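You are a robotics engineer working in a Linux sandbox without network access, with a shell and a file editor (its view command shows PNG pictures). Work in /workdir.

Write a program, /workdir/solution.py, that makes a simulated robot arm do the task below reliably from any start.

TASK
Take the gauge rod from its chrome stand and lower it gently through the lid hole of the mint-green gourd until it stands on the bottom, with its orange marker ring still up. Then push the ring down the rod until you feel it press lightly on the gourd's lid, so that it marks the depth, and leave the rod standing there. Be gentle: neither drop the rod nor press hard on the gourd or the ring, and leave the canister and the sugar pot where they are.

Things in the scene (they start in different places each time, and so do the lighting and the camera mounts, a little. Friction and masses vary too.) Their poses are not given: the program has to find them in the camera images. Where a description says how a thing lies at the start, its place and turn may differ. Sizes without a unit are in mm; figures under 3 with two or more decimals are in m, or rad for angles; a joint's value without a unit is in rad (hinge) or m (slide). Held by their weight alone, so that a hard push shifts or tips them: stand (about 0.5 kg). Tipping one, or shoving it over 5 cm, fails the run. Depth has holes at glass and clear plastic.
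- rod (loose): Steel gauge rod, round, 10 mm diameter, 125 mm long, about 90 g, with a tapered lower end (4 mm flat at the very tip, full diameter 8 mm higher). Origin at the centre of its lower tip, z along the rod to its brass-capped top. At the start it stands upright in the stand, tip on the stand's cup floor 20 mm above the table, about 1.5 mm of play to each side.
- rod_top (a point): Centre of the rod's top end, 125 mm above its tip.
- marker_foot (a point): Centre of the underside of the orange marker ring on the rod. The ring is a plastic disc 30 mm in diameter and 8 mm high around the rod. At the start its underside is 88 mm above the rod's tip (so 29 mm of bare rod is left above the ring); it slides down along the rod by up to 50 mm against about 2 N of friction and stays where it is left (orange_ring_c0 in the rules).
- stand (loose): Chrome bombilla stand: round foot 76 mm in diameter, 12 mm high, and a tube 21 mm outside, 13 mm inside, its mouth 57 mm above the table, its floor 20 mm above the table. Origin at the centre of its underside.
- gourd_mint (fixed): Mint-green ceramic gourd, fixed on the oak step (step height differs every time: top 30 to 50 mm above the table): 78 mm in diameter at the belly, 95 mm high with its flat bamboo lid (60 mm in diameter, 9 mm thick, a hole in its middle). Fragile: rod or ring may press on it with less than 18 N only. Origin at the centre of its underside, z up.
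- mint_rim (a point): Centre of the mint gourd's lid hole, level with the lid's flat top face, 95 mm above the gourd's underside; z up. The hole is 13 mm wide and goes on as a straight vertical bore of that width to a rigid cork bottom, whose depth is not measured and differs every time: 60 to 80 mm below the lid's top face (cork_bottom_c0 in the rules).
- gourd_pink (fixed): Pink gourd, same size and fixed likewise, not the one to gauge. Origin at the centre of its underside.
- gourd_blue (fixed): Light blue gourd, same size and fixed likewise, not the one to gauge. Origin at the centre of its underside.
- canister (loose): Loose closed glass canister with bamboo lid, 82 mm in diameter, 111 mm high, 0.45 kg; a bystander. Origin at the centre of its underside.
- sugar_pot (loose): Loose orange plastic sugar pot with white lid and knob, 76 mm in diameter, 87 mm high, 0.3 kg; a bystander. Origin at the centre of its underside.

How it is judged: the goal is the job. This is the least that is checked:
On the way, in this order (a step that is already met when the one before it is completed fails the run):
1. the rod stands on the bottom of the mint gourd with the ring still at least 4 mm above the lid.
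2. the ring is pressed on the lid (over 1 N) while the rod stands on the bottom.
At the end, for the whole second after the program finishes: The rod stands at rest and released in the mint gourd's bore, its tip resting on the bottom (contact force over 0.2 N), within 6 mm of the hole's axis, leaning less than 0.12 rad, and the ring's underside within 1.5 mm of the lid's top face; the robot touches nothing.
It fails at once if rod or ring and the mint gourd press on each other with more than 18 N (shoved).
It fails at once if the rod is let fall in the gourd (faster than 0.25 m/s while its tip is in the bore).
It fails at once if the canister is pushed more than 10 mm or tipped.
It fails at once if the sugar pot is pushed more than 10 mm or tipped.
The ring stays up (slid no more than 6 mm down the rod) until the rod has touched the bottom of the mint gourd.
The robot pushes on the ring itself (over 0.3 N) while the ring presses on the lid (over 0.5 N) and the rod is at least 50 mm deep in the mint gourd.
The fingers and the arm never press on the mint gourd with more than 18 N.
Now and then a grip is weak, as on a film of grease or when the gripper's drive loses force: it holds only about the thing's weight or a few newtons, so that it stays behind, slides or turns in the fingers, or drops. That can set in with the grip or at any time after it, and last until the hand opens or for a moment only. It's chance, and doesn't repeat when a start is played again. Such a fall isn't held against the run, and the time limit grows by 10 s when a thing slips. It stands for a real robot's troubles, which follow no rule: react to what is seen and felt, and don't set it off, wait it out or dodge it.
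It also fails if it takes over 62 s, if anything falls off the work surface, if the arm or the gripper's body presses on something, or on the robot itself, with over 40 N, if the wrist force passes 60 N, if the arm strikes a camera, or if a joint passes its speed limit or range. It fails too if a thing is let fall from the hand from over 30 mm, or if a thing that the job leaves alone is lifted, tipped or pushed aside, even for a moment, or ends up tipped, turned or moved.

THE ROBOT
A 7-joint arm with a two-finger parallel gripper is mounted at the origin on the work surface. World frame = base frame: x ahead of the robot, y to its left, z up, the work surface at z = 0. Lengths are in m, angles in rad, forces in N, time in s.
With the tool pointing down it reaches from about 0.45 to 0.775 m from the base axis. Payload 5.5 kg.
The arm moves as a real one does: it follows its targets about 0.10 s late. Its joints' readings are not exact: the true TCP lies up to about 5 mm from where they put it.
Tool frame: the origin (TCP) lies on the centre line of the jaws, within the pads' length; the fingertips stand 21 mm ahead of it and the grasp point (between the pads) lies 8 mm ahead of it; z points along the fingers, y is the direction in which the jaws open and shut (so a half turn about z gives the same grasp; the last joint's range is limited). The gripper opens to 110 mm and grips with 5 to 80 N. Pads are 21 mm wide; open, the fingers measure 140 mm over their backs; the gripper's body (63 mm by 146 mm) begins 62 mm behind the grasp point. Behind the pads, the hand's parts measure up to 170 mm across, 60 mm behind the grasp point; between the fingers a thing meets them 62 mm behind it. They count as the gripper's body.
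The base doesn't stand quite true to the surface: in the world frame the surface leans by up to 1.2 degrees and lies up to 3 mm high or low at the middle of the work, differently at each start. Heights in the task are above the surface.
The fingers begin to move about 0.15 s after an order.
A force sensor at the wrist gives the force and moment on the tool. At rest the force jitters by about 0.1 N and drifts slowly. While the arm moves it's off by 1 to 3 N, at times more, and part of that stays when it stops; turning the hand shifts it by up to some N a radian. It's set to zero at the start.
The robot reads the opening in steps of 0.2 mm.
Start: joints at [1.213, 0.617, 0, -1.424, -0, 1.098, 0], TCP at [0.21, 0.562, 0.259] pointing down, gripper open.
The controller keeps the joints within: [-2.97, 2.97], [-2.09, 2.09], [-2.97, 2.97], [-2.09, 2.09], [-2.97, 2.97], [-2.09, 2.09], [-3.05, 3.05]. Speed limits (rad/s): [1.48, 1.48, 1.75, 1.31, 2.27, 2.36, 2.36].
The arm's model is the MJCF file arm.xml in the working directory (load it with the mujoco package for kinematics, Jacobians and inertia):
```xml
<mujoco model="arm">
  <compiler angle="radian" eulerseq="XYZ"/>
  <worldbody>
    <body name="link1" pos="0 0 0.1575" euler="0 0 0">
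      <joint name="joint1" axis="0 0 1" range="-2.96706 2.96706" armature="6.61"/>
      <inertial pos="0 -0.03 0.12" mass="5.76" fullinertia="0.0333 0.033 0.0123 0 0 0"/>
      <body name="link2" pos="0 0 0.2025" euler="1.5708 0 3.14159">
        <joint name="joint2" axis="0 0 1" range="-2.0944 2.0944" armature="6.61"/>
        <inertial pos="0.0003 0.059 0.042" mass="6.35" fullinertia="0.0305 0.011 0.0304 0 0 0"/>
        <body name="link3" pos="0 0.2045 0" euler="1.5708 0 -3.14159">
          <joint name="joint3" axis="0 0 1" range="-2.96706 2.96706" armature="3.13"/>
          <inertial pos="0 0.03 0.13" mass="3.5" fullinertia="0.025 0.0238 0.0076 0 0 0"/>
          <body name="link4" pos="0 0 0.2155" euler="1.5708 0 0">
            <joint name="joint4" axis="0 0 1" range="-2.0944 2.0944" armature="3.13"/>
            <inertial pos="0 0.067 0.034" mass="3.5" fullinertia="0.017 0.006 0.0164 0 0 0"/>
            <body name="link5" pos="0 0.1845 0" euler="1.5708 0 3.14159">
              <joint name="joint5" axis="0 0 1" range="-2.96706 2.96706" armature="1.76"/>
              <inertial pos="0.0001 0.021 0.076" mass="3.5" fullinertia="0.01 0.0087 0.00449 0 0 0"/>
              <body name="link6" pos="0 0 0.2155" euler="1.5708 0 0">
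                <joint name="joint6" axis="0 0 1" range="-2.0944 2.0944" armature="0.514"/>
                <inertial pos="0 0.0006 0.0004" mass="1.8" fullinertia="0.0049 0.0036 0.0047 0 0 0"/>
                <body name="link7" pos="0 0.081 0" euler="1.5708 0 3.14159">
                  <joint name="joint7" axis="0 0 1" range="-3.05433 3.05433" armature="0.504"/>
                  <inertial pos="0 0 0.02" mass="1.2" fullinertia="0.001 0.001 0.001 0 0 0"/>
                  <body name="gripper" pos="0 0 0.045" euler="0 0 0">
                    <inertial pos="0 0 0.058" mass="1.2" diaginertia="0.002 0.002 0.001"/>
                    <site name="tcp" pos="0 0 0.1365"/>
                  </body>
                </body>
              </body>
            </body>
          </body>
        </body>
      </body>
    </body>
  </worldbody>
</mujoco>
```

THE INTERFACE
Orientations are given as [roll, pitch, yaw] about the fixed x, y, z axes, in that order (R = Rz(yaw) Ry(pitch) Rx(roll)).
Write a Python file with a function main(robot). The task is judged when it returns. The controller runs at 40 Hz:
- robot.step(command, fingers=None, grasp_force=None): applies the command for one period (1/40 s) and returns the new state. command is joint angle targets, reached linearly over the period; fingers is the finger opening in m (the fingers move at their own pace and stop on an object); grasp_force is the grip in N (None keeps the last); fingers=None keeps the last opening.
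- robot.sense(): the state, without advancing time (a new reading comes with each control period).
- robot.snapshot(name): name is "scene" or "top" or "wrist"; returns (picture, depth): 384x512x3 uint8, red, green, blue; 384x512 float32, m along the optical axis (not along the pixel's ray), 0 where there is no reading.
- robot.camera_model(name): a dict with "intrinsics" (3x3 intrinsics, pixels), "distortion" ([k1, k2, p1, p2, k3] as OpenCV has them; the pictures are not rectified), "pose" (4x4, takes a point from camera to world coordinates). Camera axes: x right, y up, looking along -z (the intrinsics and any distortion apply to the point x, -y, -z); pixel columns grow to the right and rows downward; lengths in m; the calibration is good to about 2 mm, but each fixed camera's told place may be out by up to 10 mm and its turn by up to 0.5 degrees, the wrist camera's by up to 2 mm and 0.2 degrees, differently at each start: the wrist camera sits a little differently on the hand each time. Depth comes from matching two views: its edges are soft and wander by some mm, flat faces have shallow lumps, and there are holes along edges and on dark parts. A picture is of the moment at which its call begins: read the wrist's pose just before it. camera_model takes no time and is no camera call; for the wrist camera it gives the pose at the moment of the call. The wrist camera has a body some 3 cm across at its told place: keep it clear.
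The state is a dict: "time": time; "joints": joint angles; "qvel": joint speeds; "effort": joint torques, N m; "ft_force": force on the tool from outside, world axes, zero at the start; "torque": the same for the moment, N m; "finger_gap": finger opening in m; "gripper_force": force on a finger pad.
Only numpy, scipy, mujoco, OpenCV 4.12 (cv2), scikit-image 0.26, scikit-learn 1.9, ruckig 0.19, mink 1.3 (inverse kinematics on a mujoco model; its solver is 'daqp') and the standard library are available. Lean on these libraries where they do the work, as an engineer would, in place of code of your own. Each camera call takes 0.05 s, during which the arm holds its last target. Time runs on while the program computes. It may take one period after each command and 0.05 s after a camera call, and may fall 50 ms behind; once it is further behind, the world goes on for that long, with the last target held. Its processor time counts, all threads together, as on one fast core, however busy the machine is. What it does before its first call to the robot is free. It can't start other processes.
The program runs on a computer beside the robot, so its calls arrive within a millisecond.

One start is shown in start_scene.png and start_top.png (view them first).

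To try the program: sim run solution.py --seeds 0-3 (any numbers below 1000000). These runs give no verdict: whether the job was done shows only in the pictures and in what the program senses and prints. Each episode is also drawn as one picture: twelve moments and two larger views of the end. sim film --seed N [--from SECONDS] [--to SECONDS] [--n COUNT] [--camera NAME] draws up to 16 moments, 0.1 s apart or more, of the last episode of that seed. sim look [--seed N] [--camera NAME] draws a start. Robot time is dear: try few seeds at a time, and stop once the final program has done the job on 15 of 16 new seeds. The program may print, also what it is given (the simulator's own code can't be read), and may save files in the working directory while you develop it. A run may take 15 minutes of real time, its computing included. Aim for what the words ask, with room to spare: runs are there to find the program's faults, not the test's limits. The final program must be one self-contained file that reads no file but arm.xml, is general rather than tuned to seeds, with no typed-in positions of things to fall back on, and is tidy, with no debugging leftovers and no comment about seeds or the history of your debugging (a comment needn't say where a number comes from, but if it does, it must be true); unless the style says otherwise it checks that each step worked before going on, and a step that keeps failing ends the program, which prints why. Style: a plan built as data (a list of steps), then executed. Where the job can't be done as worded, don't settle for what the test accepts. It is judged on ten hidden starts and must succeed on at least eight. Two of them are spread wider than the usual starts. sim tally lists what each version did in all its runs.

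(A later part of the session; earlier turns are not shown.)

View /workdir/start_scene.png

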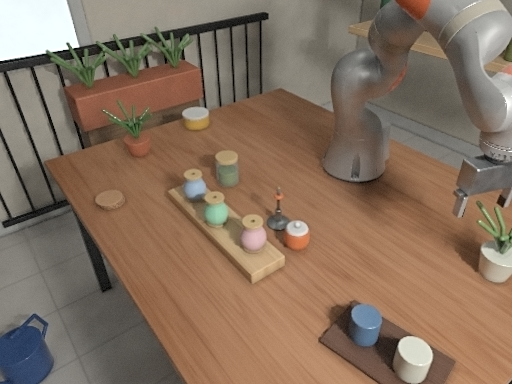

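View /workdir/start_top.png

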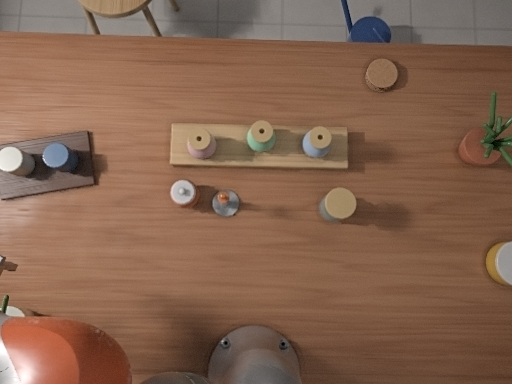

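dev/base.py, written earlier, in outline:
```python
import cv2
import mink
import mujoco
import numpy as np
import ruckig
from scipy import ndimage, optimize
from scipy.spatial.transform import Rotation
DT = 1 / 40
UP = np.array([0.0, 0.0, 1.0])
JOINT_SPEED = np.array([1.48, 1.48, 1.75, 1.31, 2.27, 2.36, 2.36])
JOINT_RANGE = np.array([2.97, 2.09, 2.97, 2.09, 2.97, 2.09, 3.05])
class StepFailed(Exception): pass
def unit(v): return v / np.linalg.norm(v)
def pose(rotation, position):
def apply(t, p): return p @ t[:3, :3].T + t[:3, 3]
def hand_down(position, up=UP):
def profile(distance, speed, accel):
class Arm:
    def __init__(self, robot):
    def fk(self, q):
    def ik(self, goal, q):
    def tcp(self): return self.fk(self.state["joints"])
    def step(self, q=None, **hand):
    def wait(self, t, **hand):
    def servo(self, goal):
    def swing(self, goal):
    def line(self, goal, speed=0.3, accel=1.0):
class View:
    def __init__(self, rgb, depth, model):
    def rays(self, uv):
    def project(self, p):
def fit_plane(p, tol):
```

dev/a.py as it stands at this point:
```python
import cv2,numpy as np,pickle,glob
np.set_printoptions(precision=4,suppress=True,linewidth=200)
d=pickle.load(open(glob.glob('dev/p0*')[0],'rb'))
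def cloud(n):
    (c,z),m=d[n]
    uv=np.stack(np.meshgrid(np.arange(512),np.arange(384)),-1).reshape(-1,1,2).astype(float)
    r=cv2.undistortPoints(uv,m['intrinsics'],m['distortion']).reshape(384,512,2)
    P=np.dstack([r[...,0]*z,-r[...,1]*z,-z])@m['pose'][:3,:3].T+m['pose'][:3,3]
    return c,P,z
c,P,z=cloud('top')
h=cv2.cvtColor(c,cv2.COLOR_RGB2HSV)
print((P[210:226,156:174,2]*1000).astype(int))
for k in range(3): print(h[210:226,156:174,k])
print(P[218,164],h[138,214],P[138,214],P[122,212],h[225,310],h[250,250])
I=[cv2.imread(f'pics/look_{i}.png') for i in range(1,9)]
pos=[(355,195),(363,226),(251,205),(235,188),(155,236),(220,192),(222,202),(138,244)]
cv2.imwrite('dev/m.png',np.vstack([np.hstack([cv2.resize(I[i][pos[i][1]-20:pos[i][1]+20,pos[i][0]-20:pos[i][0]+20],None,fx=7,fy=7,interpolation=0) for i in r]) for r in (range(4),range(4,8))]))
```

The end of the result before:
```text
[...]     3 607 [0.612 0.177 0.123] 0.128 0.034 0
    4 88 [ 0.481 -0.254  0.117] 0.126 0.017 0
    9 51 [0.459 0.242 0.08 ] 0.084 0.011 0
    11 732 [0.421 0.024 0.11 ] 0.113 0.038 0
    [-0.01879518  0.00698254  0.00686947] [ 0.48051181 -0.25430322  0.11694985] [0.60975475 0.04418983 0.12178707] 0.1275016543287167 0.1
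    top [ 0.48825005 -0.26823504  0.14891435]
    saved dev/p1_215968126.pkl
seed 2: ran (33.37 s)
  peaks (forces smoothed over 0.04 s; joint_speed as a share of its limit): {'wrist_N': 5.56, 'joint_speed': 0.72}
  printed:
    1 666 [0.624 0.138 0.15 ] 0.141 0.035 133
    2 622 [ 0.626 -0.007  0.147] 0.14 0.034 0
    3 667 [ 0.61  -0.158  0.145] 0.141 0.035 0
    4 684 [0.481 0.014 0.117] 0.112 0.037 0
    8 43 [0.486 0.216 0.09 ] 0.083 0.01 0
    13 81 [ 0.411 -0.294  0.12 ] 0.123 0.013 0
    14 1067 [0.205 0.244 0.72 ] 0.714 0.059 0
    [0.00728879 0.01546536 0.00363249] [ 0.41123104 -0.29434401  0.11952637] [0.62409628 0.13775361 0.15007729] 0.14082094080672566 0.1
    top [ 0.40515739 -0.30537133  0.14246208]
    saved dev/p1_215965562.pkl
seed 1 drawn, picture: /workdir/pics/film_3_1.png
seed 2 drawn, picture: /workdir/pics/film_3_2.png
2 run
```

```bash
cd /workdir; cat > dev/show.py <<'E'
import sys,pickle,cv2,numpy as np
log,shots=pickle.load(open(sys.argv[1],'rb'))
W=[s for s in shots if s[0]=='wrist']
if len(sys.argv)>2: W=[W[int(i)] for i in sys.argv[2:]]
I=[]
for s in W:
    c=s[3][...,::-1].copy(); cv2.putText(c,'%.1f'%s[1]['time'],(5,20),0,0.6,(255,255,255),2); I.append(c)
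while len(I)%4: I.append(I[0]*0)
cv2.imwrite('dev/m.png',np.vstack([np.hstack(I[i:i+4]) for i in range(0,len(I),4)]))
E
python dev/show.py dev/p1_215968126.pkl; python -c "import matplotlib; print(matplotlib.__version__)"
```

View /workdir/dev/m.png

View /workdir/pics/film_3_2.png

```text
Traceback (most recent call last):
  File "<string>", line 1, in <module>
    import matplotlib; print(matplotlib.__version__)
    ^^^^^^^^^^^^^^^^^
ModuleNotFoundError: No module named 'matplotlib'
```

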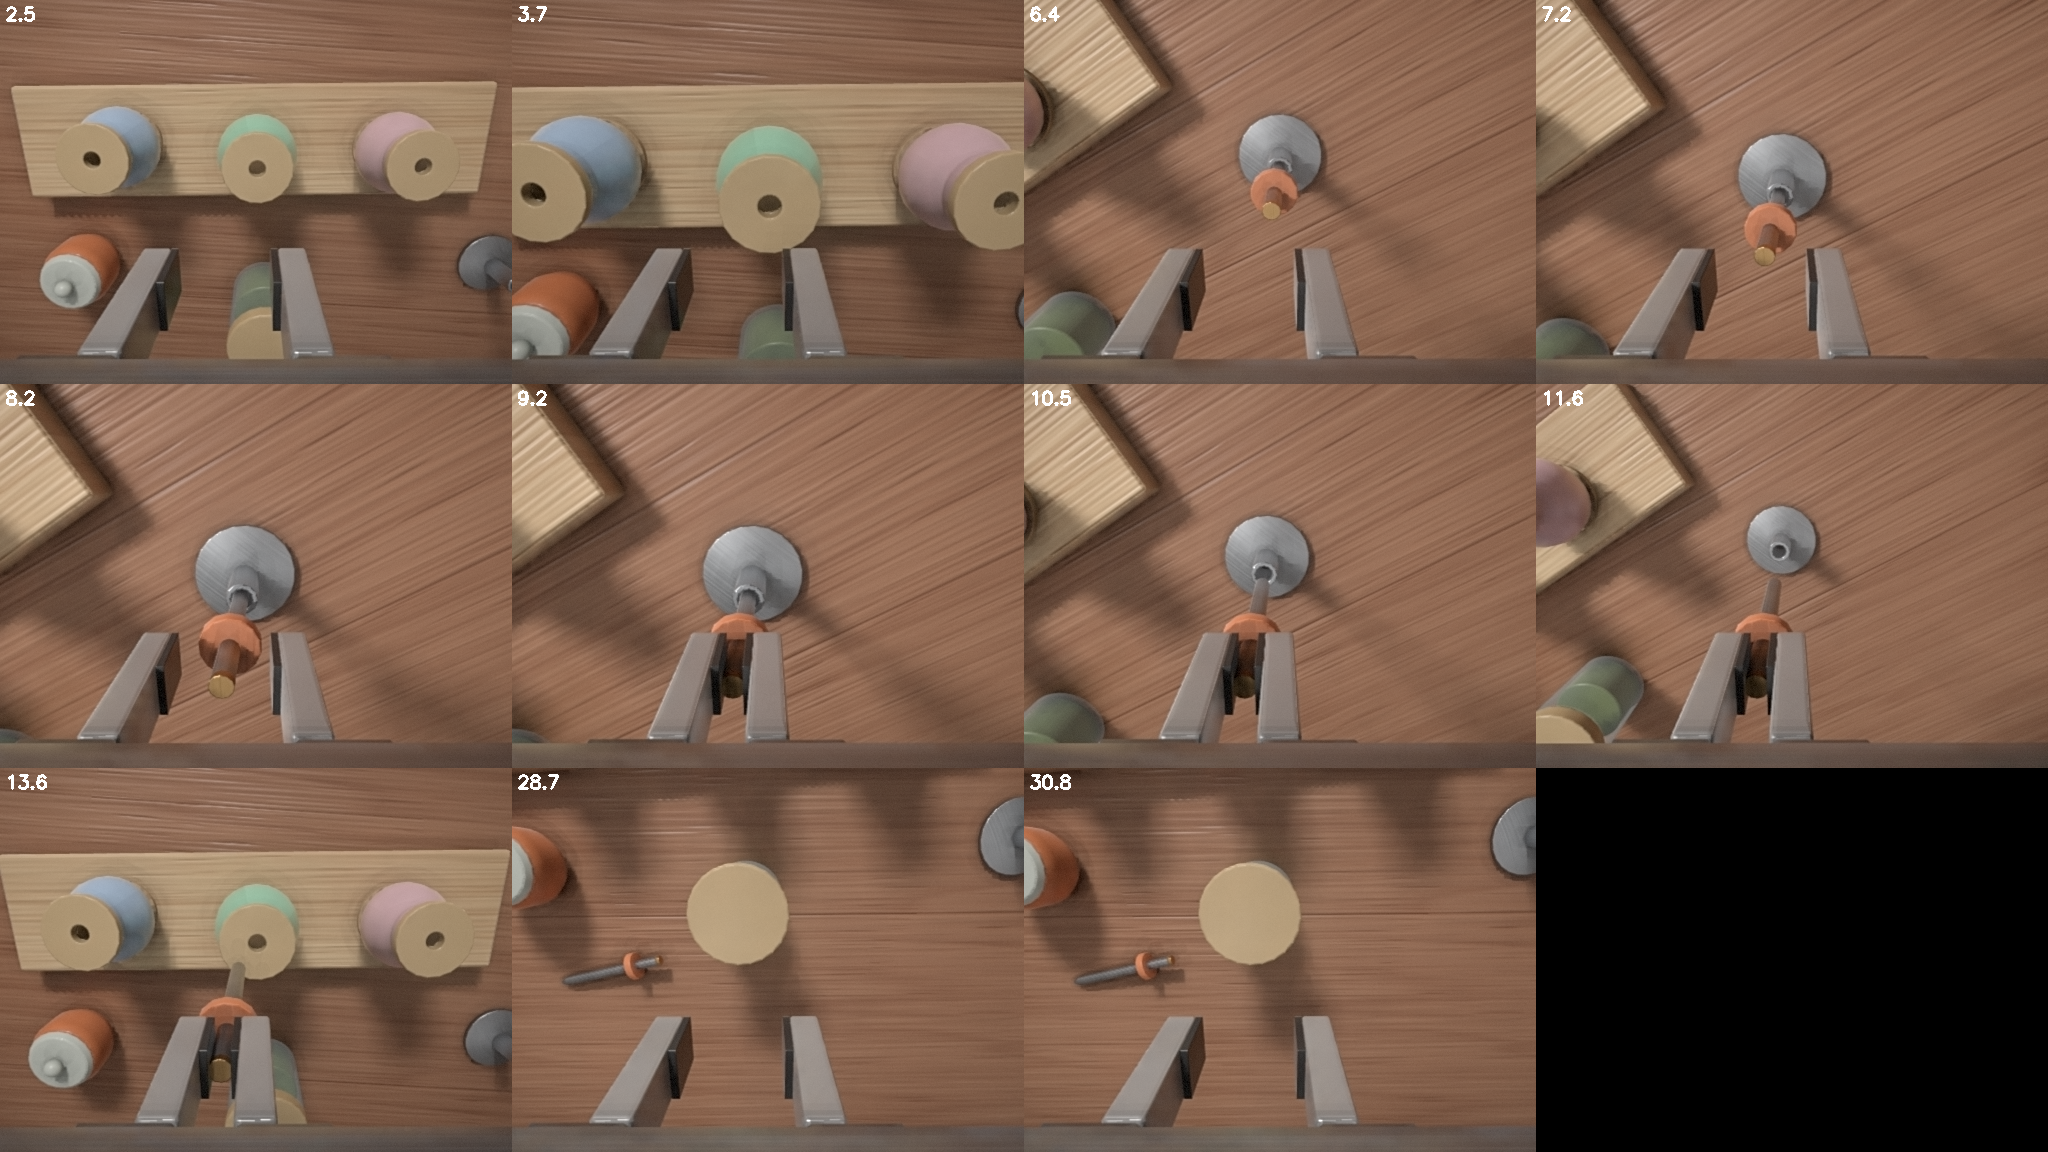

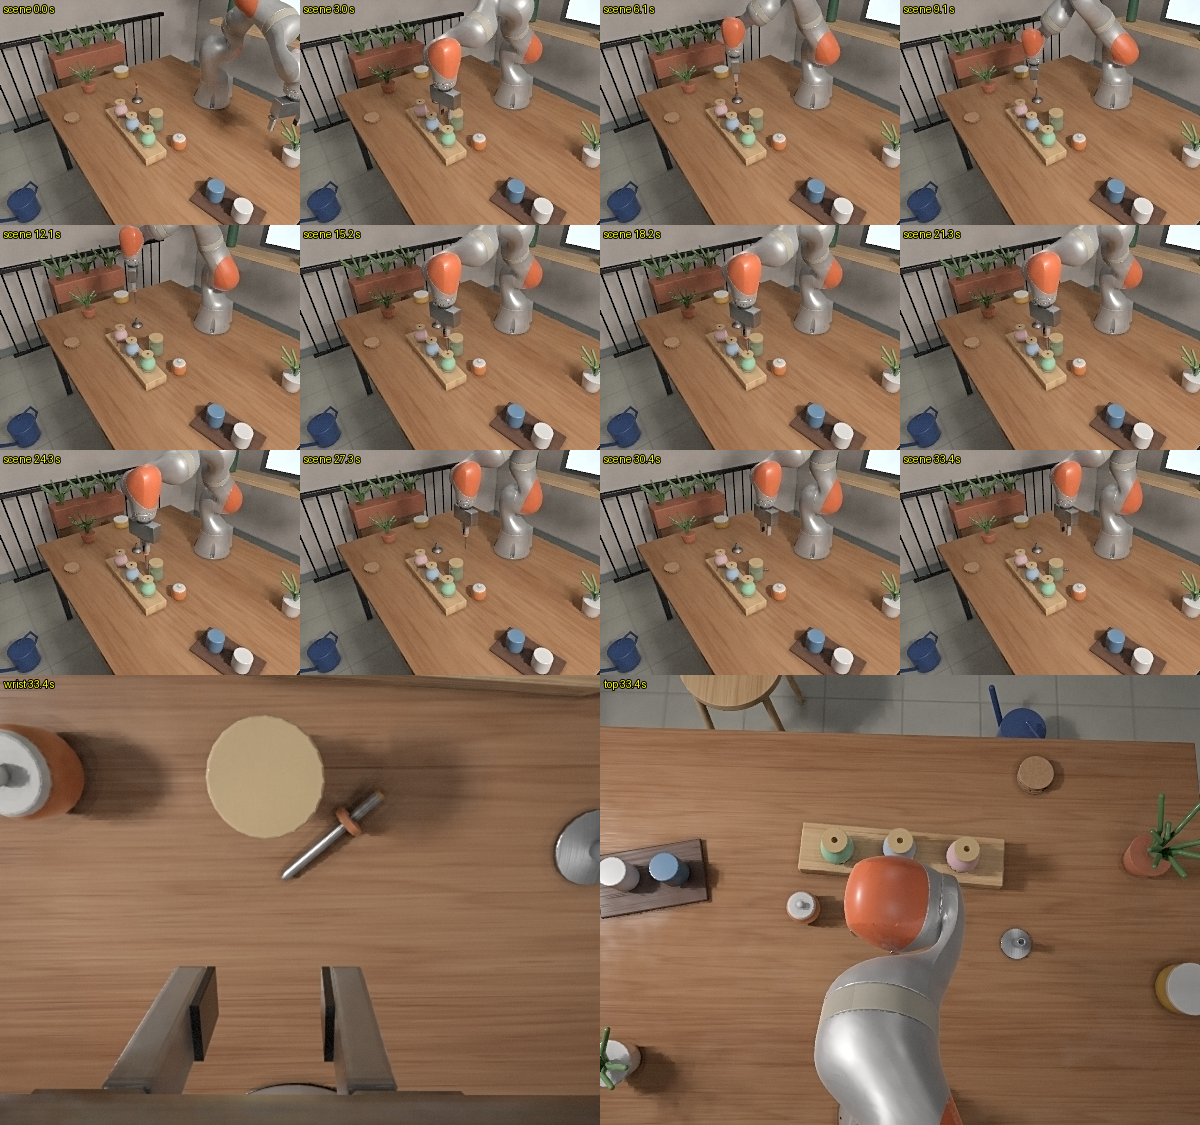

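```bash
cd /workdir; cat > dev/plot.py <<'E'
import cv2,numpy as np
def plot(t,series,fn,W=1600,H=200):
    R=[]
    for name,y in series:
        y=np.array(y,float).reshape(len(t),-1); im=np.full((H,W,3),255,np.uint8); lo,hi=y.min(),y.max()+1e-9
        X=lambda x:(x-t[0])/(t[-1]-t[0])*(W-1)
        for s in range(int(t[0])+1,int(t[-1])+1):
            cv2.line(im,(int(X(s)),0),(int(X(s)),H),(225,)*3); cv2.putText(im,str(s),(int(X(s)),H-3),0,0.35,(0,0,0))
        if lo<0<hi: z=int((hi)/(hi-lo)*(H-20)+10); cv2.line(im,(0,z),(W,z),(200,)*3)
        for k in range(y.shape[1]):
            cv2.polylines(im,[np.column_stack([X(np.array(t)),(hi-y[:,k])/(hi-lo)*(H-20)+10]).astype(np.int32)],False,[(0,0,220),(0,160,0),(220,0,0)][k%3],1,cv2.LINE_AA)
        cv2.putText(im,'%s [%.3f, %.3f]'%(name,lo,hi),(5,14),0,0.5,(0,0,0)); im[-1]=0; R.append(im)
    cv2.imwrite(fn,np.vstack(R))
if __name__=='__main__':
    import sys,pickle
    sys.path.insert(0,'dev'); from base import Arm
    class R:
        def sense(s): return {'joints':np.zeros(7)}
    a=Arm(R()); log,_=pickle.load(open(sys.argv[1],'rb'))
    if len(sys.argv)>2: log=[l for l in log if float(sys.argv[2])<=l['time']<=float(sys.argv[3])]
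    g=lambda k:np.array([l[k] for l in log])
    P=np.array([a.fk(q)[:3,3] for q in g('joints')]); C=np.array([a.fk(q)[:3,3] for q in g('cmd')])
    plot(g('time'),[('z',np.c_[P[:,2],C[:,2]]),('err',np.clip(P-C,-.002,.002)*1000),('F',g('ft_force')),('M',g('torque')),('gap',np.minimum(g('finger_gap'),0.02)*1000),('gf',g('gripper_force'))],'dev/n.png')
E
python dev/plot.py dev/p1_215968126.pkl
cat > dev/a.py <<'E'
import sys; sys.path.insert(0,'dev')
from base import *
import pickle
np.set_printoptions(precision=4,suppress=True,linewidth=220)
class R:
    def sense(s): return {'joints':np.zeros(7)}
a=Arm(R()); rows=[]
for f in ['dev/p1_215968126.pkl','dev/p1_215965562.pkl']:
    log,shots=pickle.load(open(f,'rb')); W=[s for s in shots if s[0]=='wrist']
    for s in W[:9]: print((np.linalg.inv(a.fk(s[1]['joints']))@s[2]['pose'])[:3,3])
    A=[];B=[]
    for i in (1,3,4,7,8):
        s=W[i]; v=View(s[3],s[4],s[2]); p=apply(np.linalg.inv(a.fk(s[1]['joints'])),v.points)
        d=cv2.applyColorMap(np.clip((p[...,2]+0.02)/0.18*255,0,255).astype('uint8'),cv2.COLORMAP_TURBO); d[~v.valid]=0
        A.append(cv2.resize(s[3][150:330,175:305,::-1],None,fx=2.5,fy=2.5,interpolation=0)); B.append(cv2.resize(d[150:330,175:305],None,fx=2.5,fy=2.5,interpolation=0))
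        if i==7:
            for r in range(190,245,4): print(r,(p[r,222:246,2]*1000*v.valid[r,222:246]).astype(int))
    rows+=[np.hstack(A),np.hstack(B)]
cv2.imwrite('dev/m.png',np.vstack(rows))
E
python dev/a.py
```

View /workdir/dev/m.png

View /workdir/dev/n.png

```text
[-0.0815 -0.0125 -0.1168]
[-0.0815 -0.0125 -0.1168]
[-0.0815 -0.0125 -0.1168]
[-0.0815 -0.0126 -0.1168]
[-0.0815 -0.0125 -0.1168]
[-0.0815 -0.0125 -0.1168]
[-0.0815 -0.0126 -0.1168]
[-0.0815 -0.0126 -0.1168]
[-0.0815 -0.0125 -0.1168]
190 [267 267 267 268 266 267 267 266 268 267 266 267 268 267 267 266 267 267 267 268 267 266 268 267]
194 [267 268 268 267 268 267 267 266 267 268 266 260   0   0   0   0 134 132 130 143   0   0 257 266]
198 [268 268 268 266 268 269 267 265   0   0   0 108 106 106 106 103 104 104 104 107 108 109 128   0]
202 [266 266 268 266 268 268 262   0   0 110  99  99  98  98  97  97  98  98  96  99  99 100 106 118]
206 [267 268 267 267 268 265   0   0   0  93  91  91  89  90  90  90  90  90  91  91  93  96 115   0]
210 [267 267 267 266 265 252   0 119  92  85  83  83  82  82  83  83  82  84  84  86  89  97   0 232]
214 [267 267 269 266 257   0 118  86  80  78  78  77  75  76  76  77  76  77  78  79  87 120 214 263]
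218 [268 267 267 263   0   0  83  73  71  70  71  70  71  72  71  72  72  71  74  75  77 100 187 255]
222 [267 266 261   0   0  76  67  66  64  64  64  65  64  64  64  66  66  67  68  69  85   0 221 265]
226 [266 264   0   0   0  64  60  60  59  59  59  59  60  58  59  61  60  62  63  64  70   0   0 262]
230 [ 42  40  35  32  32  32  33  34  35  38  43   0  46  48  46  47  51  54  56  73   0   0 260 267]
234 [28 28 27 27 28 28 28 28 29 28 28 29 30 30 29 30 30 29 31 31 32 40  0 77]
238 [27 26 27 26 27 26 27 26 26 27 26 26 27 27 27 27 27 27 28 27 28 27 29 29]
242 [26 27 27 26 26 26 27 27 27 27 27 26 26 26 27 26 26 28 26 28 27 26 27 28]
[-0.0815 -0.0125 -0.1168]
[-0.0815 -0.0126 -0.1168]
[-0.0815 -0.0125 -0.1168]
[-0.0815 -0.0126 -0.1168]
[-0.0815 -0.0126 -0.1168]
[-0.0815 -0.0125 -0.1168]
[-0.0815 -0.0126 -0.1168]
[-0.0815 -0.0125 -0.1168]
[-0.0815 -0.0125 -0.1168]
190 [288 287 287 286 287 288 288 286 288 289 288 288 288 289 287 288 289   0 287 287 288 289 287 288]
194 [288 286 288 288 286 286 287 287 288 287 289 289 287 288 288 288 288 288 288 288 287 288 288 288]
198 [287 287 286 287 288 288 289 287 288 288 287 289 287 285 283 276 276 283 288 289 287 288 289 287]
202 [288 287 288 287 287 288 288 288 280   0 157 129 114 110 109 108 110 111 116 128   0   0 280 288]
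206 [287 287 287 288 289 288 279   0 156   0 106 103 102 100  99 101 101 102 104 106 108 131   0 259]
210 [287 287 287 286 287 287 284   0   0   0  97  95  92  92  93  93  92  94  95  97  99 119   0 249]
214 [287 288 288 286 288 286 255   0 107  90  87  85  85  84  84  86  86  86  87  89  92 111   0 263]
218 [288 288 287 288 284   0 128  90  83  80  80  79  78  77  78   0  78  79  82  82  84 105   0 266]
222 [287   0 285 279   0   0  94  76  76  74  72  72  74  72  73  73  73  73  74  75  79  94   0 257]
226 [287 286 285 281   0   0   0  70  69  68  67  67  66  65  67  66  67  66  69  70  79   0 246 285]
230 [287 287 283   0   0  76  64  62  61  61  60  61  61  61  60  60  61  62  61  64  78   0 253 287]
234 [32 32 33 32 32 31 31 32 31 31 31 30 31 32 31 33 32 34 33 36  0  0  0  0]
238 [28 28 28 28 28 27 28 27 27 28 27 28 29 27 28 28 28 29 30 29 29 30 30 31]
242 [27 27 26 27 25 27 26 27 27 27 26 28 27 26 27 26 26 27 27 26 27 27 28 28]
```

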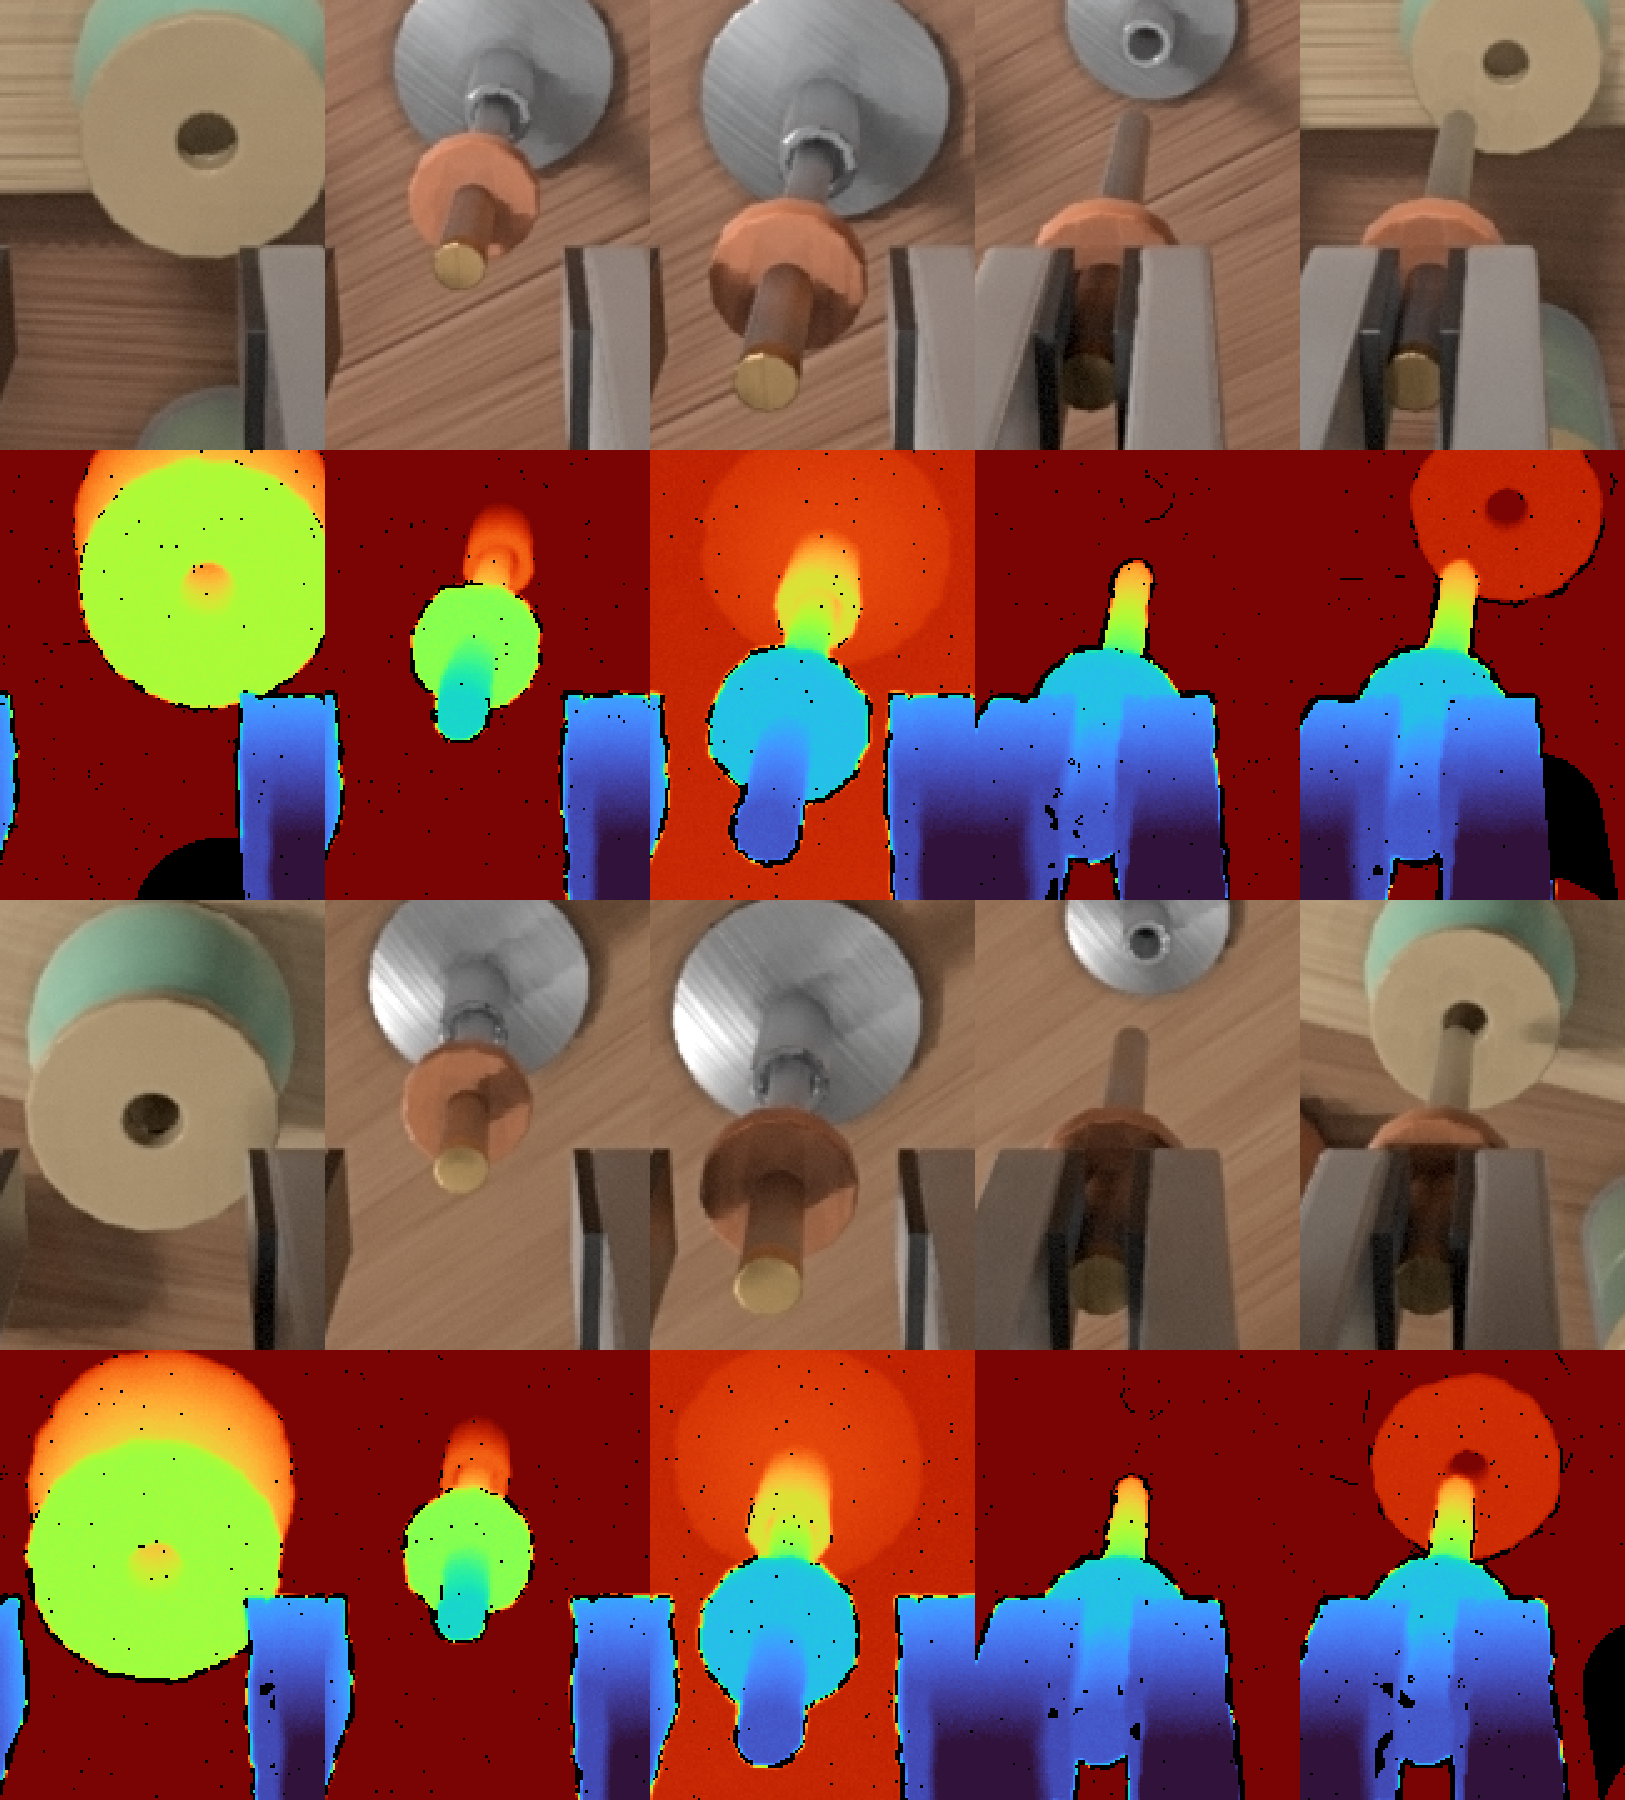

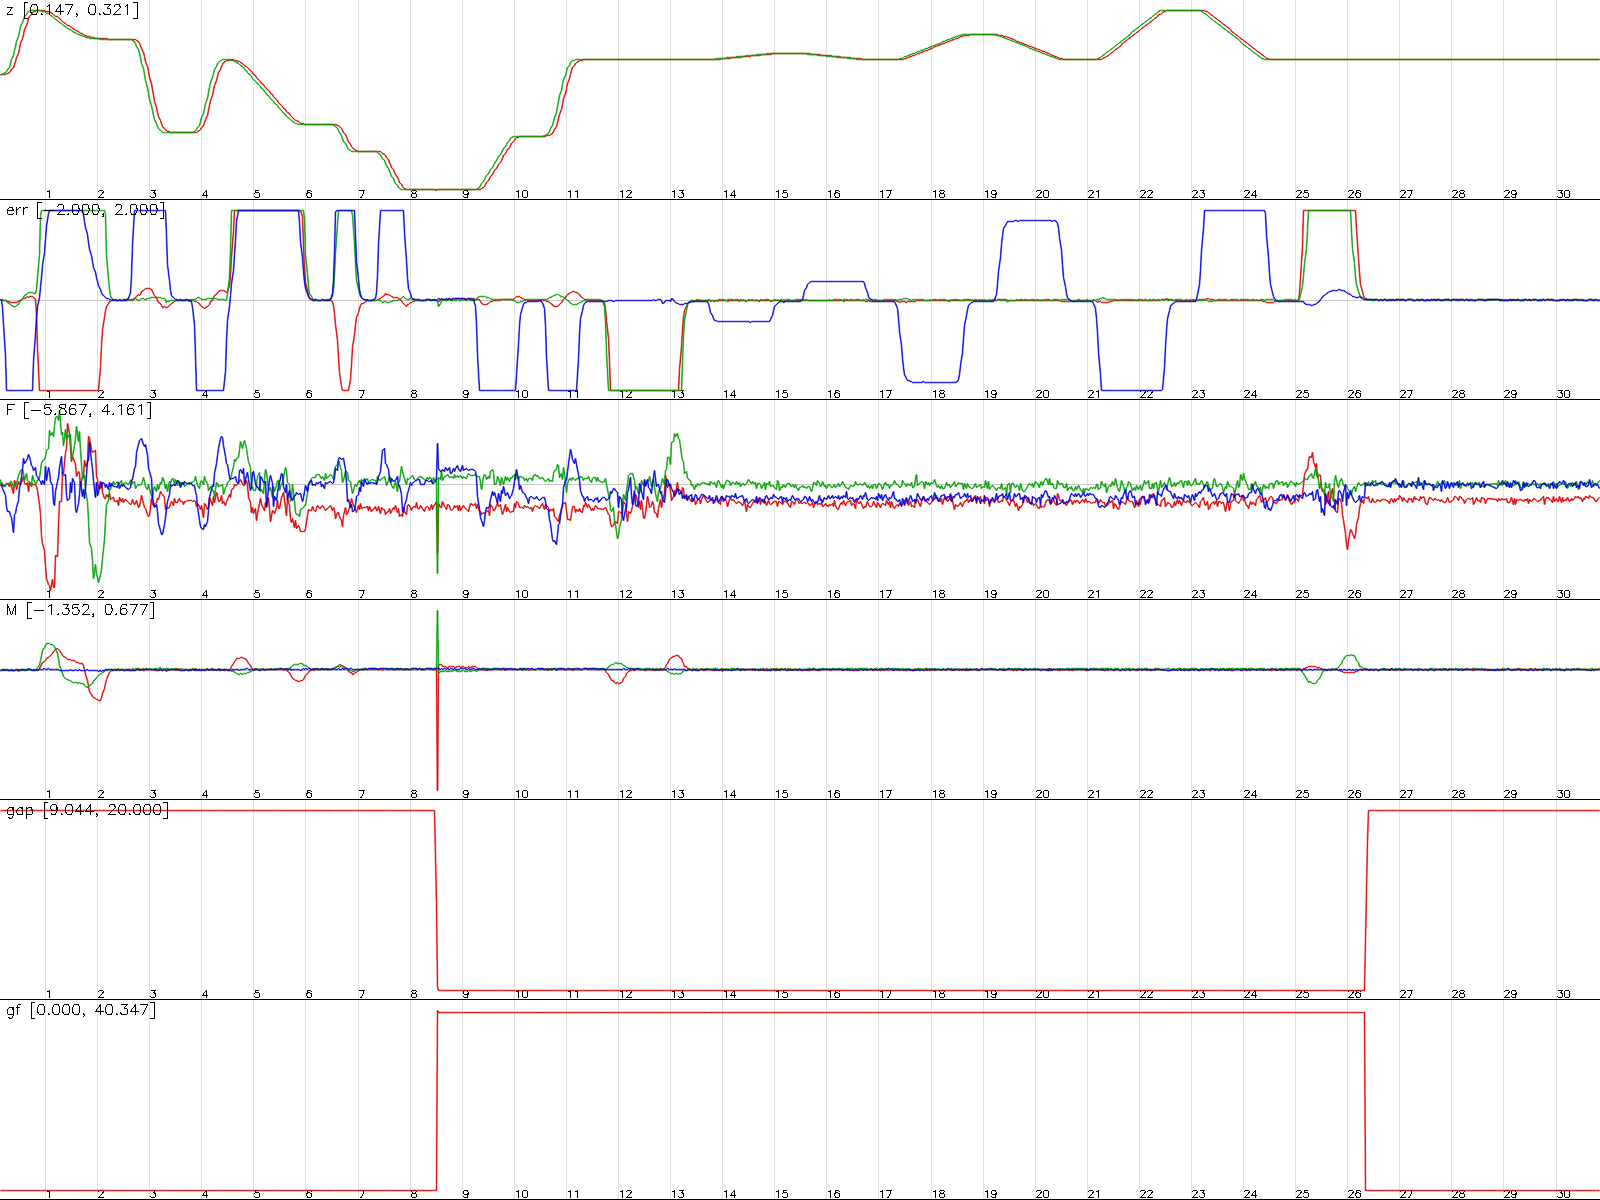

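```bash
cd /workdir; cat > dev/part1.py <<'E'
"""Gauge the mint gourd: stand the rod in its bore, then push the ring onto its lid.

The top camera finds things roughly, the wrist camera measures the lid hole and the
rod, and the wrist force guides every contact. The job is the list PLAN at the end.
Lengths are in metres, angles in radians, forces in newtons.
"""
from collections import Counter
from dataclasses import dataclass, field, replace
from itertools import product
from typing import Callable

import cv2
import mink
import mujoco
import numpy as np
import ruckig
from scipy import ndimage
from scipy.optimize import least_squares
from scipy.spatial.transform import Rotation

# The robot
DT = 1 / 40
JOINT_SPEED = np.array([1.48, 1.48, 1.75, 1.31, 2.27, 2.36, 2.36])
FINGERTIP = 0.021           # ahead of the TCP
GRASP_POINT = 0.008         # ahead of the TCP
PAD_HALF_WIDTH = 0.0105

# The things
ROD_LENGTH, ROD_RADIUS = 0.125, 0.005
RING_RADIUS, RING_HEIGHT = 0.015, 0.008
BARE_TOP = 0.029            # rod above the ring at the start
LID_RADIUS, HOLE_RADIUS = 0.030, 0.0065
BORE_DEPTH = (0.060, 0.080)
STAND_FLOOR, STAND_MOUTH = 0.020, 0.057

# How they are handled
GRIP_FORCE = 40.0
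OPEN_GAP = 0.032
PUSH_GAP = 0.014            # clears the rod and overlaps the ring
RING_CLEARANCE = 0.005      # between the fingertips and the ring while the rod is held
CARRY_CLEARANCE = 0.030     # between the rod's tip and the lids
TOUCH_FORCE = 1.5
PRESS_FORCE = 2.5           # on the lid, on top of the ring's friction
MAX_TRIES = 4

Z = np.array([0.0, 0.0, 1.0])


class StepFailed(Exception):
    """A step did not work; the message says why."""


class RodLost(StepFailed):
    """The rod is no longer held."""


# ---------------------------------------------------------------- geometry

def unit(v):
    return v / np.linalg.norm(v)


def across(v, axis):
    """The part of v at right angles to the unit vector axis."""
    return v - np.multiply.outer(v @ axis, axis)


def angle_between(a, b):
    return np.arctan2(np.linalg.norm(np.cross(a, b)), a @ b)


def turn(axis, angle):
    return Rotation.from_rotvec(axis * angle).as_matrix()


def normals_of(axis):
    """Two unit vectors at right angles to axis and to each other."""
    u = unit(across(np.eye(3)[np.argmin(np.abs(axis))], axis))
    return u, np.cross(axis, u)


def pose(rotation, position):
    t = np.eye(4)
    t[:3, :3], t[:3, 3] = rotation, position
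    return t


def shifted(t, shift):
    return pose(t[:3, :3], t[:3, 3] + shift)


def apply(t, points):
    return points @ t[:3, :3].T + t[:3, 3]


def hand_down(position, up):
    """Tool pose pointing against `up`, with the camera on the side away from the base."""
    x = unit(across(-position * [1, 1, 0], up))
    return pose(np.column_stack([x, np.cross(-up, x), -up]), position)


@dataclass
class Plane:
    up: np.ndarray
    offset: float

    @classmethod
    def fit(cls, points, tolerance):
        """The roughly level plane that most of the points lie on."""
        a = np.column_stack([points[:, :2], np.ones(len(points))])
        c = np.array([0.0, 0.0, np.median(points[:, 2])])
        for limit in tolerance * np.array([4, 2, 1, 1]):
            near = np.abs(a @ c - points[:, 2]) < limit
            c = np.linalg.lstsq(a[near], points[near, 2], rcond=None)[0]
        up = unit(np.array([-c[0], -c[1], 1.0]))
        return cls(up, c[2] * up[2])

    def height(self, points):
        return points @ self.up - self.offset

    def at_height(self, point, height):
        return point + (height - self.height(point)) * self.up


@dataclass
class Rod:
    top: np.ndarray
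    axis: np.ndarray            # from the top to the tip
    ring: float = BARE_TOP      # from the top to the ring's upper face

    def at(self, distance):
        return self.top + np.multiply.outer(distance, self.axis)

    @property
    def tip(self):
        return self.at(ROD_LENGTH)

    def moved(self, t):
        return Rod(apply(t, self.top), t[:3, :3] @ self.axis, self.ring)

    def distance(self, points):
        """Signed distance of points from the surface of the rod and its ring."""
        d = points - self.top
        along = d @ self.axis
        out = np.sqrt(np.maximum(np.einsum("...i,...i", d, d) - along ** 2, 0))

        def cylinder(start, length, radius):
            a, b = np.abs(along - start - length / 2) - length / 2, out - radius
            return np.minimum(np.maximum(a, b), 0) + np.hypot(np.maximum(a, 0), np.maximum(b, 0))

        return np.minimum(cylinder(0, ROD_LENGTH, ROD_RADIUS),
                          cylinder(self.ring, RING_HEIGHT, RING_RADIUS))


# ---------------------------------------------------------------- vision

class View:
    """One picture, with a world point for each pixel."""

    def __init__(self, rgb, depth, model):
        self.rgb = rgb
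        self.intrinsics = np.array(model["intrinsics"])
        self.distortion = np.array(model["distortion"])
        self.pose = np.array(model["pose"])
        self.origin = self.pose[:3, 3]
        self.depth = cv2.medianBlur(depth, 3)
        self.valid = self.depth > 0
        rows, cols = depth.shape
        pixels = np.stack(np.meshgrid(np.arange(cols), np.arange(rows)), -1).astype(np.float32)
        xy = cv2.undistortPoints(pixels.reshape(-1, 1, 2), self.intrinsics, self.distortion)
        rays = np.dstack([xy.reshape(rows, cols, 2) * [1, -1], -np.ones(depth.shape)])
        self.points = apply(self.pose, rays * self.depth[..., None])
        # Pixels away from the soft depth edges.
        self.solid = self.valid & (np.abs(self.depth - cv2.blur(self.depth, (3, 3))) < 0.001)

    def project(self, points):
        """Pixel coordinates and depths of world points."""
        c = (points.reshape(-1, 3) - self.origin) @ self.pose[:3, :3] * [1, -1, -1]
        uv = cv2.projectPoints(c, np.zeros(3), np.zeros(3), self.intrinsics, self.distortion)[0]
        return uv.reshape(points.shape[:-1] + (2,)), c[:, 2].reshape(points.shape[:-1])

    def sample(self, image, points, order=1):
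        """Values of a one-channel image where the points appear; zero outside it."""
        uv = self.project(points)[0]
        return ndimage.map_coordinates(image, [uv[..., 1], uv[..., 0]], order=order)

    def mint(self):
        return cv2.inRange(cv2.cvtColor(self.rgb, cv2.COLOR_RGB2HSV), (45, 25, 40), (90, 255, 255)) > 0

    def work_area(self):
        reach = np.hypot(self.points[..., 0], self.points[..., 1])
        return self.valid & (reach > 0.25) & (reach < 0.9) & (self.points[..., 0] > 0.15)

    def table(self):
        low = self.work_area() & (np.abs(self.points[..., 2]) < 0.025)
        if low.sum() < 2000:
            raise StepFailed("the table is not in view")
        return Plane.fit(self.points[low][::11], 0.003)


def find_things(view, table):
    """Rough centres of the mint gourd's lid, and of what may be the rod's ring (best first)."""
    height = table.height(view.points)
    hsv = cv2.cvtColor(view.rgb, cv2.COLOR_RGB2HSV)
    mint = view.mint() & (height > 0.05)
    labels, count = ndimage.label(view.work_area() & (height > 0.075))
    lids, rings = [], []
    for label in range(1, count + 1):
        blob = labels == label
        if blob.sum() < 15:
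            continue
        points, top = view.points[blob], np.percentile(height[blob], 80)
        centre = np.median(points[height[blob] > top - 0.015], axis=0)
        radius = np.percentile(np.linalg.norm((points - centre)[:, :2], axis=1), 90)
        if radius < 0.024 and 0.085 < top < 0.16:
            orange = np.mean((hsv[blob, 0] < 25) & (hsv[blob, 1] > 70))
            rings.append((abs(top - 0.125) - 0.05 * orange, centre))
        elif radius < 0.055 and 0.105 < top < 0.17:
            green = mint & (np.linalg.norm((view.points - centre)[..., :2], axis=2) < 0.055)
            if green.sum() > 10:
                lids.append((-green.sum(), table.at_height(centre, top)))
    if not lids:
        raise StepFailed("no mint gourd in the top view")
    if not rings:
        raise StepFailed("no standing rod in the top view")
    lids, rings = ([centre for _, centre in sorted(found, key=lambda f: f[0])] for found in (lids, rings))
    return lids[0], rings


def measure_hole(view, guess, up):
    """Centre of the lid hole: level from the depth, place from the edges of lid and hole."""
    offset = view.points - guess
    near = view.valid & (np.linalg.norm(across(offset, up), axis=2) < 0.06)
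    height = offset @ up
    upper = near & (np.abs(height) < 0.025)
    if upper.sum() < 1000:
        raise StepFailed("no lid where the top camera saw one")
    level = np.percentile(height[upper], 70)
    face = ndimage.binary_fill_holes(near & (np.abs(height - level) < 0.003))
    labels, _ = ndimage.label(face)
    face = (labels == np.argmax(np.bincount(labels[face]))) & view.valid
    level = np.median(height[face])
    flat = view.points[face & (np.abs(height - level) < 0.002)] - guess
    u, v = normals_of(up)
    (a, b), radius = cv2.minEnclosingCircle(np.column_stack([flat @ u, flat @ v]).astype(np.float32) * 1000)
    centre = guess + level * up + (a * u + b * v) / 1000
    if abs(radius / 1000 - LID_RADIUS) > 0.004:
        raise StepFailed("the lid's outline has the wrong size")
    if (view.mint() & near).sum() < 200:
        raise StepFailed("the gourd under the hand is not mint green")

    angles = np.linspace(0, 2 * np.pi, 48, endpoint=False)
    spokes = np.outer(np.cos(angles), u) + np.outer(np.sin(angles), v)
    steps = np.linspace(-0.0025, 0.0025, 26)
    edges, radii = [], []
    for radius in (HOLE_RADIUS, LID_RADIUS):
        line = centre + spokes[:, None] * (radius + steps)[:, None]
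        colour = np.dstack([view.sample(view.rgb[..., k].astype(np.float32), line) for k in range(3)])
        change = ndimage.gaussian_filter1d(np.linalg.norm(np.gradient(colour, axis=1), axis=2), 1.5, axis=1)
        edges.extend(line[np.arange(len(spokes)), change.argmax(axis=1)])
        radii.extend([radius] * len(spokes))
    fit = least_squares(
        lambda x: np.linalg.norm(edges - (centre + x[0] * u + x[1] * v), axis=1) - radii,
        [0.0, 0.0], loss="cauchy", f_scale=0.0003)
    if np.median(np.abs(fit.fun)) > 0.001:
        raise StepFailed("the edges of the lid and its hole are not clear")
    return centre + fit.x[0] * u + fit.x[1] * v


def thin_out(points, count):
    return points[::len(points) // count + 1]


def fit_rod(points, guesses):
    """Take the guess that explains most points, and refine it. None if too few fit."""
    if len(points) < 60:
        return None
    few = thin_out(points, 400)
    rod = min(guesses, key=lambda g: np.minimum(np.abs(g.distance(few)), 0.004).sum())
    for gate in (0.005, 0.003, 0.002):
        near = thin_out(points[np.abs(rod.distance(points)) < gate], 900)
        if len(near) < 60:
            return None
        u, v = normals_of(rod.axis)

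        def varied(x, rod=rod, u=u, v=v):
            return Rod(rod.top + x[:3], unit(rod.axis + 10 * (x[3] * u + x[4] * v)), rod.ring + x[5])

        def misfit(x, near=near, varied=varied):
            rod = varied(x)
            return np.concatenate([rod.distance(near), 0.3 * x, [0.5 * (rod.ring - BARE_TOP)]])

        rod = varied(least_squares(misfit, np.zeros(6), loss="soft_l1", f_scale=0.0007,
                                   x_scale=0.001, max_nfev=10, ftol=1e-3).x)
    return rod


def rod_is_seen(view, rod, length=ROD_LENGTH):
    """Whether the depth picture shows a surface along the rod, and hardly sees through it."""
    centres = rod.at(np.linspace(0.004, length - 0.008, 40))
    spots = centres + ROD_RADIUS * unit(across(view.origin - rod.top, rod.axis))
    measured = view.sample(view.depth, spots, order=0)
    behind = (measured - view.project(spots)[1])[measured > 0]
    return np.sum(np.abs(behind) < 0.006) >= 10 and np.sum(behind > 0.010) <= 4
E
cat > dev/a.py <<'E'
import sys,time; sys.path.insert(0,'dev')
from base import Arm
from part1 import *
import pickle
np.set_printoptions(precision=4,suppress=True,linewidth=220)
class R:
    def sense(s): return {'joints':np.zeros(7)}
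a=Arm(R()); rows=[]
for f in ['dev/p1_215968126.pkl','dev/p1_215965562.pkl']:
    log,shots=pickle.load(open(f,'rb')); W=[s for s in shots if s[0]=='wrist']
    V=lambda s:View(s[3],s[4],s[2])
    t=time.time(); v=V(shots[0]); print('view',time.time()-t); tb=v.table(); lid,rings=find_things(v,tb); print(tb,lid,rings,time.time()-t)
    for i in (0,1,8):
        v=V(W[i]); tb=v.table(); t=time.time()
        try: print(tb.up,measure_hole(v,lid,tb.up),time.time()-t)
        except StepFailed as e: print(e)
    for i in (2,3,4):
        v=V(W[i]); tb=v.table(); t=time.time(); h=tb.height(v.points); T=a.fk(W[i][1]['joints'])
        m=v.solid&(np.linalg.norm((v.points-rings[0])[...,:2],axis=2)<0.045)&(h>0.062)&(h<0.152)
        if i==4: m&=np.abs(apply(np.linalg.inv(T),v.points)[...,1])<0.016
        p=v.points[m]; top=tb.at_height(np.median(p[tb.height(p)>0.135],0),0.145)
        r=fit_rod(p,[Rod(top,-tb.up)]); print(r,tb.height(r.top),rod_is_seen(v,r),time.time()-t, tb.up)
    for i in (5,6,7,8):
        v=V(W[i]); T=a.fk(W[i][1]['joints']); t=time.time()
        p=apply(np.linalg.inv(T),v.points[v.solid]); 
        m=(np.abs(p[:,0])<0.05)&(p[:,2]<(0.075 if i==5 else 0.125))&(p[:,2]>-0.01)&(np.abs(p[:,1])<np.where(p[:,2]<0.024,0.003,0.018))
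        r=fit_rod(p[m],[Rod(np.array([0,0,-0.002]),Z)]); print(r,r.tip,rod_is_seen(v,r.moved(T)),time.time()-t)
    v=V(W[9]); p=apply(np.linalg.inv(a.fk(W[9][1]['joints'])),v.points[v.solid]); p=p[(p[:,2]<0.04)&(p[:,2]>-0.03)]
    print('fing',np.percentile(p[:,0],[5,25,50]),np.percentile(p[:,2],[95,99,99.9]),np.percentile(p[p[:,1]>0,1],[1,10,90,99]),np.percentile(p[p[:,1]<0,1],[1,10,90,99]),W[9][1]['finger_gap'])
E
OMP_NUM_THREADS=1 python dev/a.py
```

```text
view 0.07000112533569336
Plane(up=array([ 0.0191, -0.0068,  0.9998]), offset=np.float64(0.007051184524406103)) [0.6114 0.0442 0.1227] [array([ 0.4816, -0.2555,  0.115 ])] 0.1803302764892578
[0.0172 0.0032 0.9998] [0.622  0.0311 0.1297] 0.07417678833007812
[0.0173 0.003  0.9998] [0.6224 0.0312 0.1296] 0.06840944290161133
[0.0173 0.0032 0.9998] [0.622  0.0313 0.1297] 0.06659293174743652
Rod(top=array([ 0.4877, -0.2676,  0.149 ]), axis=array([-0.018 , -0.0401, -0.999 ]), ring=np.float64(0.02928943073668188)) 0.14495191852040973 True 0.05157923698425293 [0.0174 0.001  0.9998]
Rod(top=array([ 0.4879, -0.2678,  0.1491]), axis=array([-0.0193, -0.031 , -0.9993]), ring=np.float64(0.029219030950827802)) 0.14491050599171898 True 0.05535531044006348 [0.0174 0.0012 0.9998]
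Rod(top=array([ 0.4883, -0.2677,  0.1491]), axis=array([-0.0217, -0.0364, -0.9991]), ring=np.float64(0.029239614716732757)) 0.14494484589360346 True 0.06245112419128418 [0.0174 0.0012 0.9998]
Rod(top=array([ 0.0003,  0.0005, -0.0022]), axis=array([-0.0012, -0.0094,  1.    ]), ring=np.float64(0.029161234081215952)) [ 0.0001 -0.0007  0.1227] True 0.04527926445007324
Rod(top=array([ 0.0003,  0.0007, -0.0022]), axis=array([-0.0002, -0.0129,  0.9999]), ring=np.float64(0.029184920917460867)) [ 0.0003 -0.0009  0.1228] True 0.04721522331237793
Rod(top=array([ 0.0003,  0.0008, -0.0022]), axis=array([-0.0008, -0.0151,  0.9999]), ring=np.float64(0.0293184682625592)) [ 0.0002 -0.0011  0.1228] True 0.04347085952758789
Rod(top=array([ 0.0003,  0.0006, -0.0022]), axis=array([ 0.0001, -0.014 ,  0.9999]), ring=np.float64(0.02920531694259089)) [ 0.0003 -0.0011  0.1228] True 0.04566836357116699
fing [-0.0123 -0.012  -0.0117] [0.0131 0.0167 0.0189] [0.0201 0.0204 0.0317 0.0337] [-0.0329 -0.0315 -0.0208 -0.0193] 0.039984
view 0.04085683822631836
Plane(up=array([-0.0076, -0.0152,  0.9999]), offset=np.float64(0.0034608316756869336)) [ 0.6102 -0.6064  0.1495] [array([ 0.4115, -0.2946,  0.1195])] 0.1748204231262207
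no lid where the top camera saw one
no lid where the top camera saw one
no lid where the top camera saw one
Rod(top=array([ 0.4041, -0.3054,  0.1425]), axis=array([-0.0159,  0.0449, -0.9989]), ring=np.float64(0.029265104301904793)) 0.14514084048924147 True 0.04591679573059082 [-0.0022 -0.0124  0.9999]
Rod(top=array([ 0.404 , -0.3049,  0.1427]), axis=array([-0.0092,  0.0435, -0.999 ]), ring=np.float64(0.029257801363743344)) 0.1452150004843935 True 0.053443193435668945 [-0.0022 -0.0124  0.9999]
Rod(top=array([ 0.4044, -0.305 ,  0.1428]), axis=array([-0.0148,  0.0456, -0.9988]), ring=np.float64(0.029285665084669617)) 0.1452202413424394 True 0.05912065505981445 [-0.0023 -0.0123  0.9999]
Rod(top=array([ 0.0006, -0.0012, -0.0023]), axis=array([0.0434, 0.0059, 0.999 ]), ring=np.float64(0.029213440155905553)) [ 0.006  -0.0004  0.1226] True 0.042600154876708984
Rod(top=array([ 0.0008, -0.0008, -0.0023]), axis=array([0.0361, 0.0058, 0.9993]), ring=np.float64(0.029215183205414285)) [ 0.0053 -0.0001  0.1226] True 0.04288053512573242
Rod(top=array([ 0.0007, -0.001 , -0.0023]), axis=array([0.0377, 0.0059, 0.9993]), ring=np.float64(0.029237514119690347)) [ 0.0054 -0.0003  0.1227] True 0.04053211212158203
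Rod(top=array([ 0.0008, -0.0009, -0.0022]), axis=array([0.0365, 0.0036, 0.9993]), ring=np.float64(0.02914997028951529)) [ 0.0054 -0.0004  0.1227] True 0.05142617225646973
fing [-0.0115 -0.0112 -0.011 ] [0.0142 0.0176 0.0197] [0.0186 0.0189 0.0302 0.0324] [-0.0346 -0.0332 -0.0228 -0.0208] 0.039984
```

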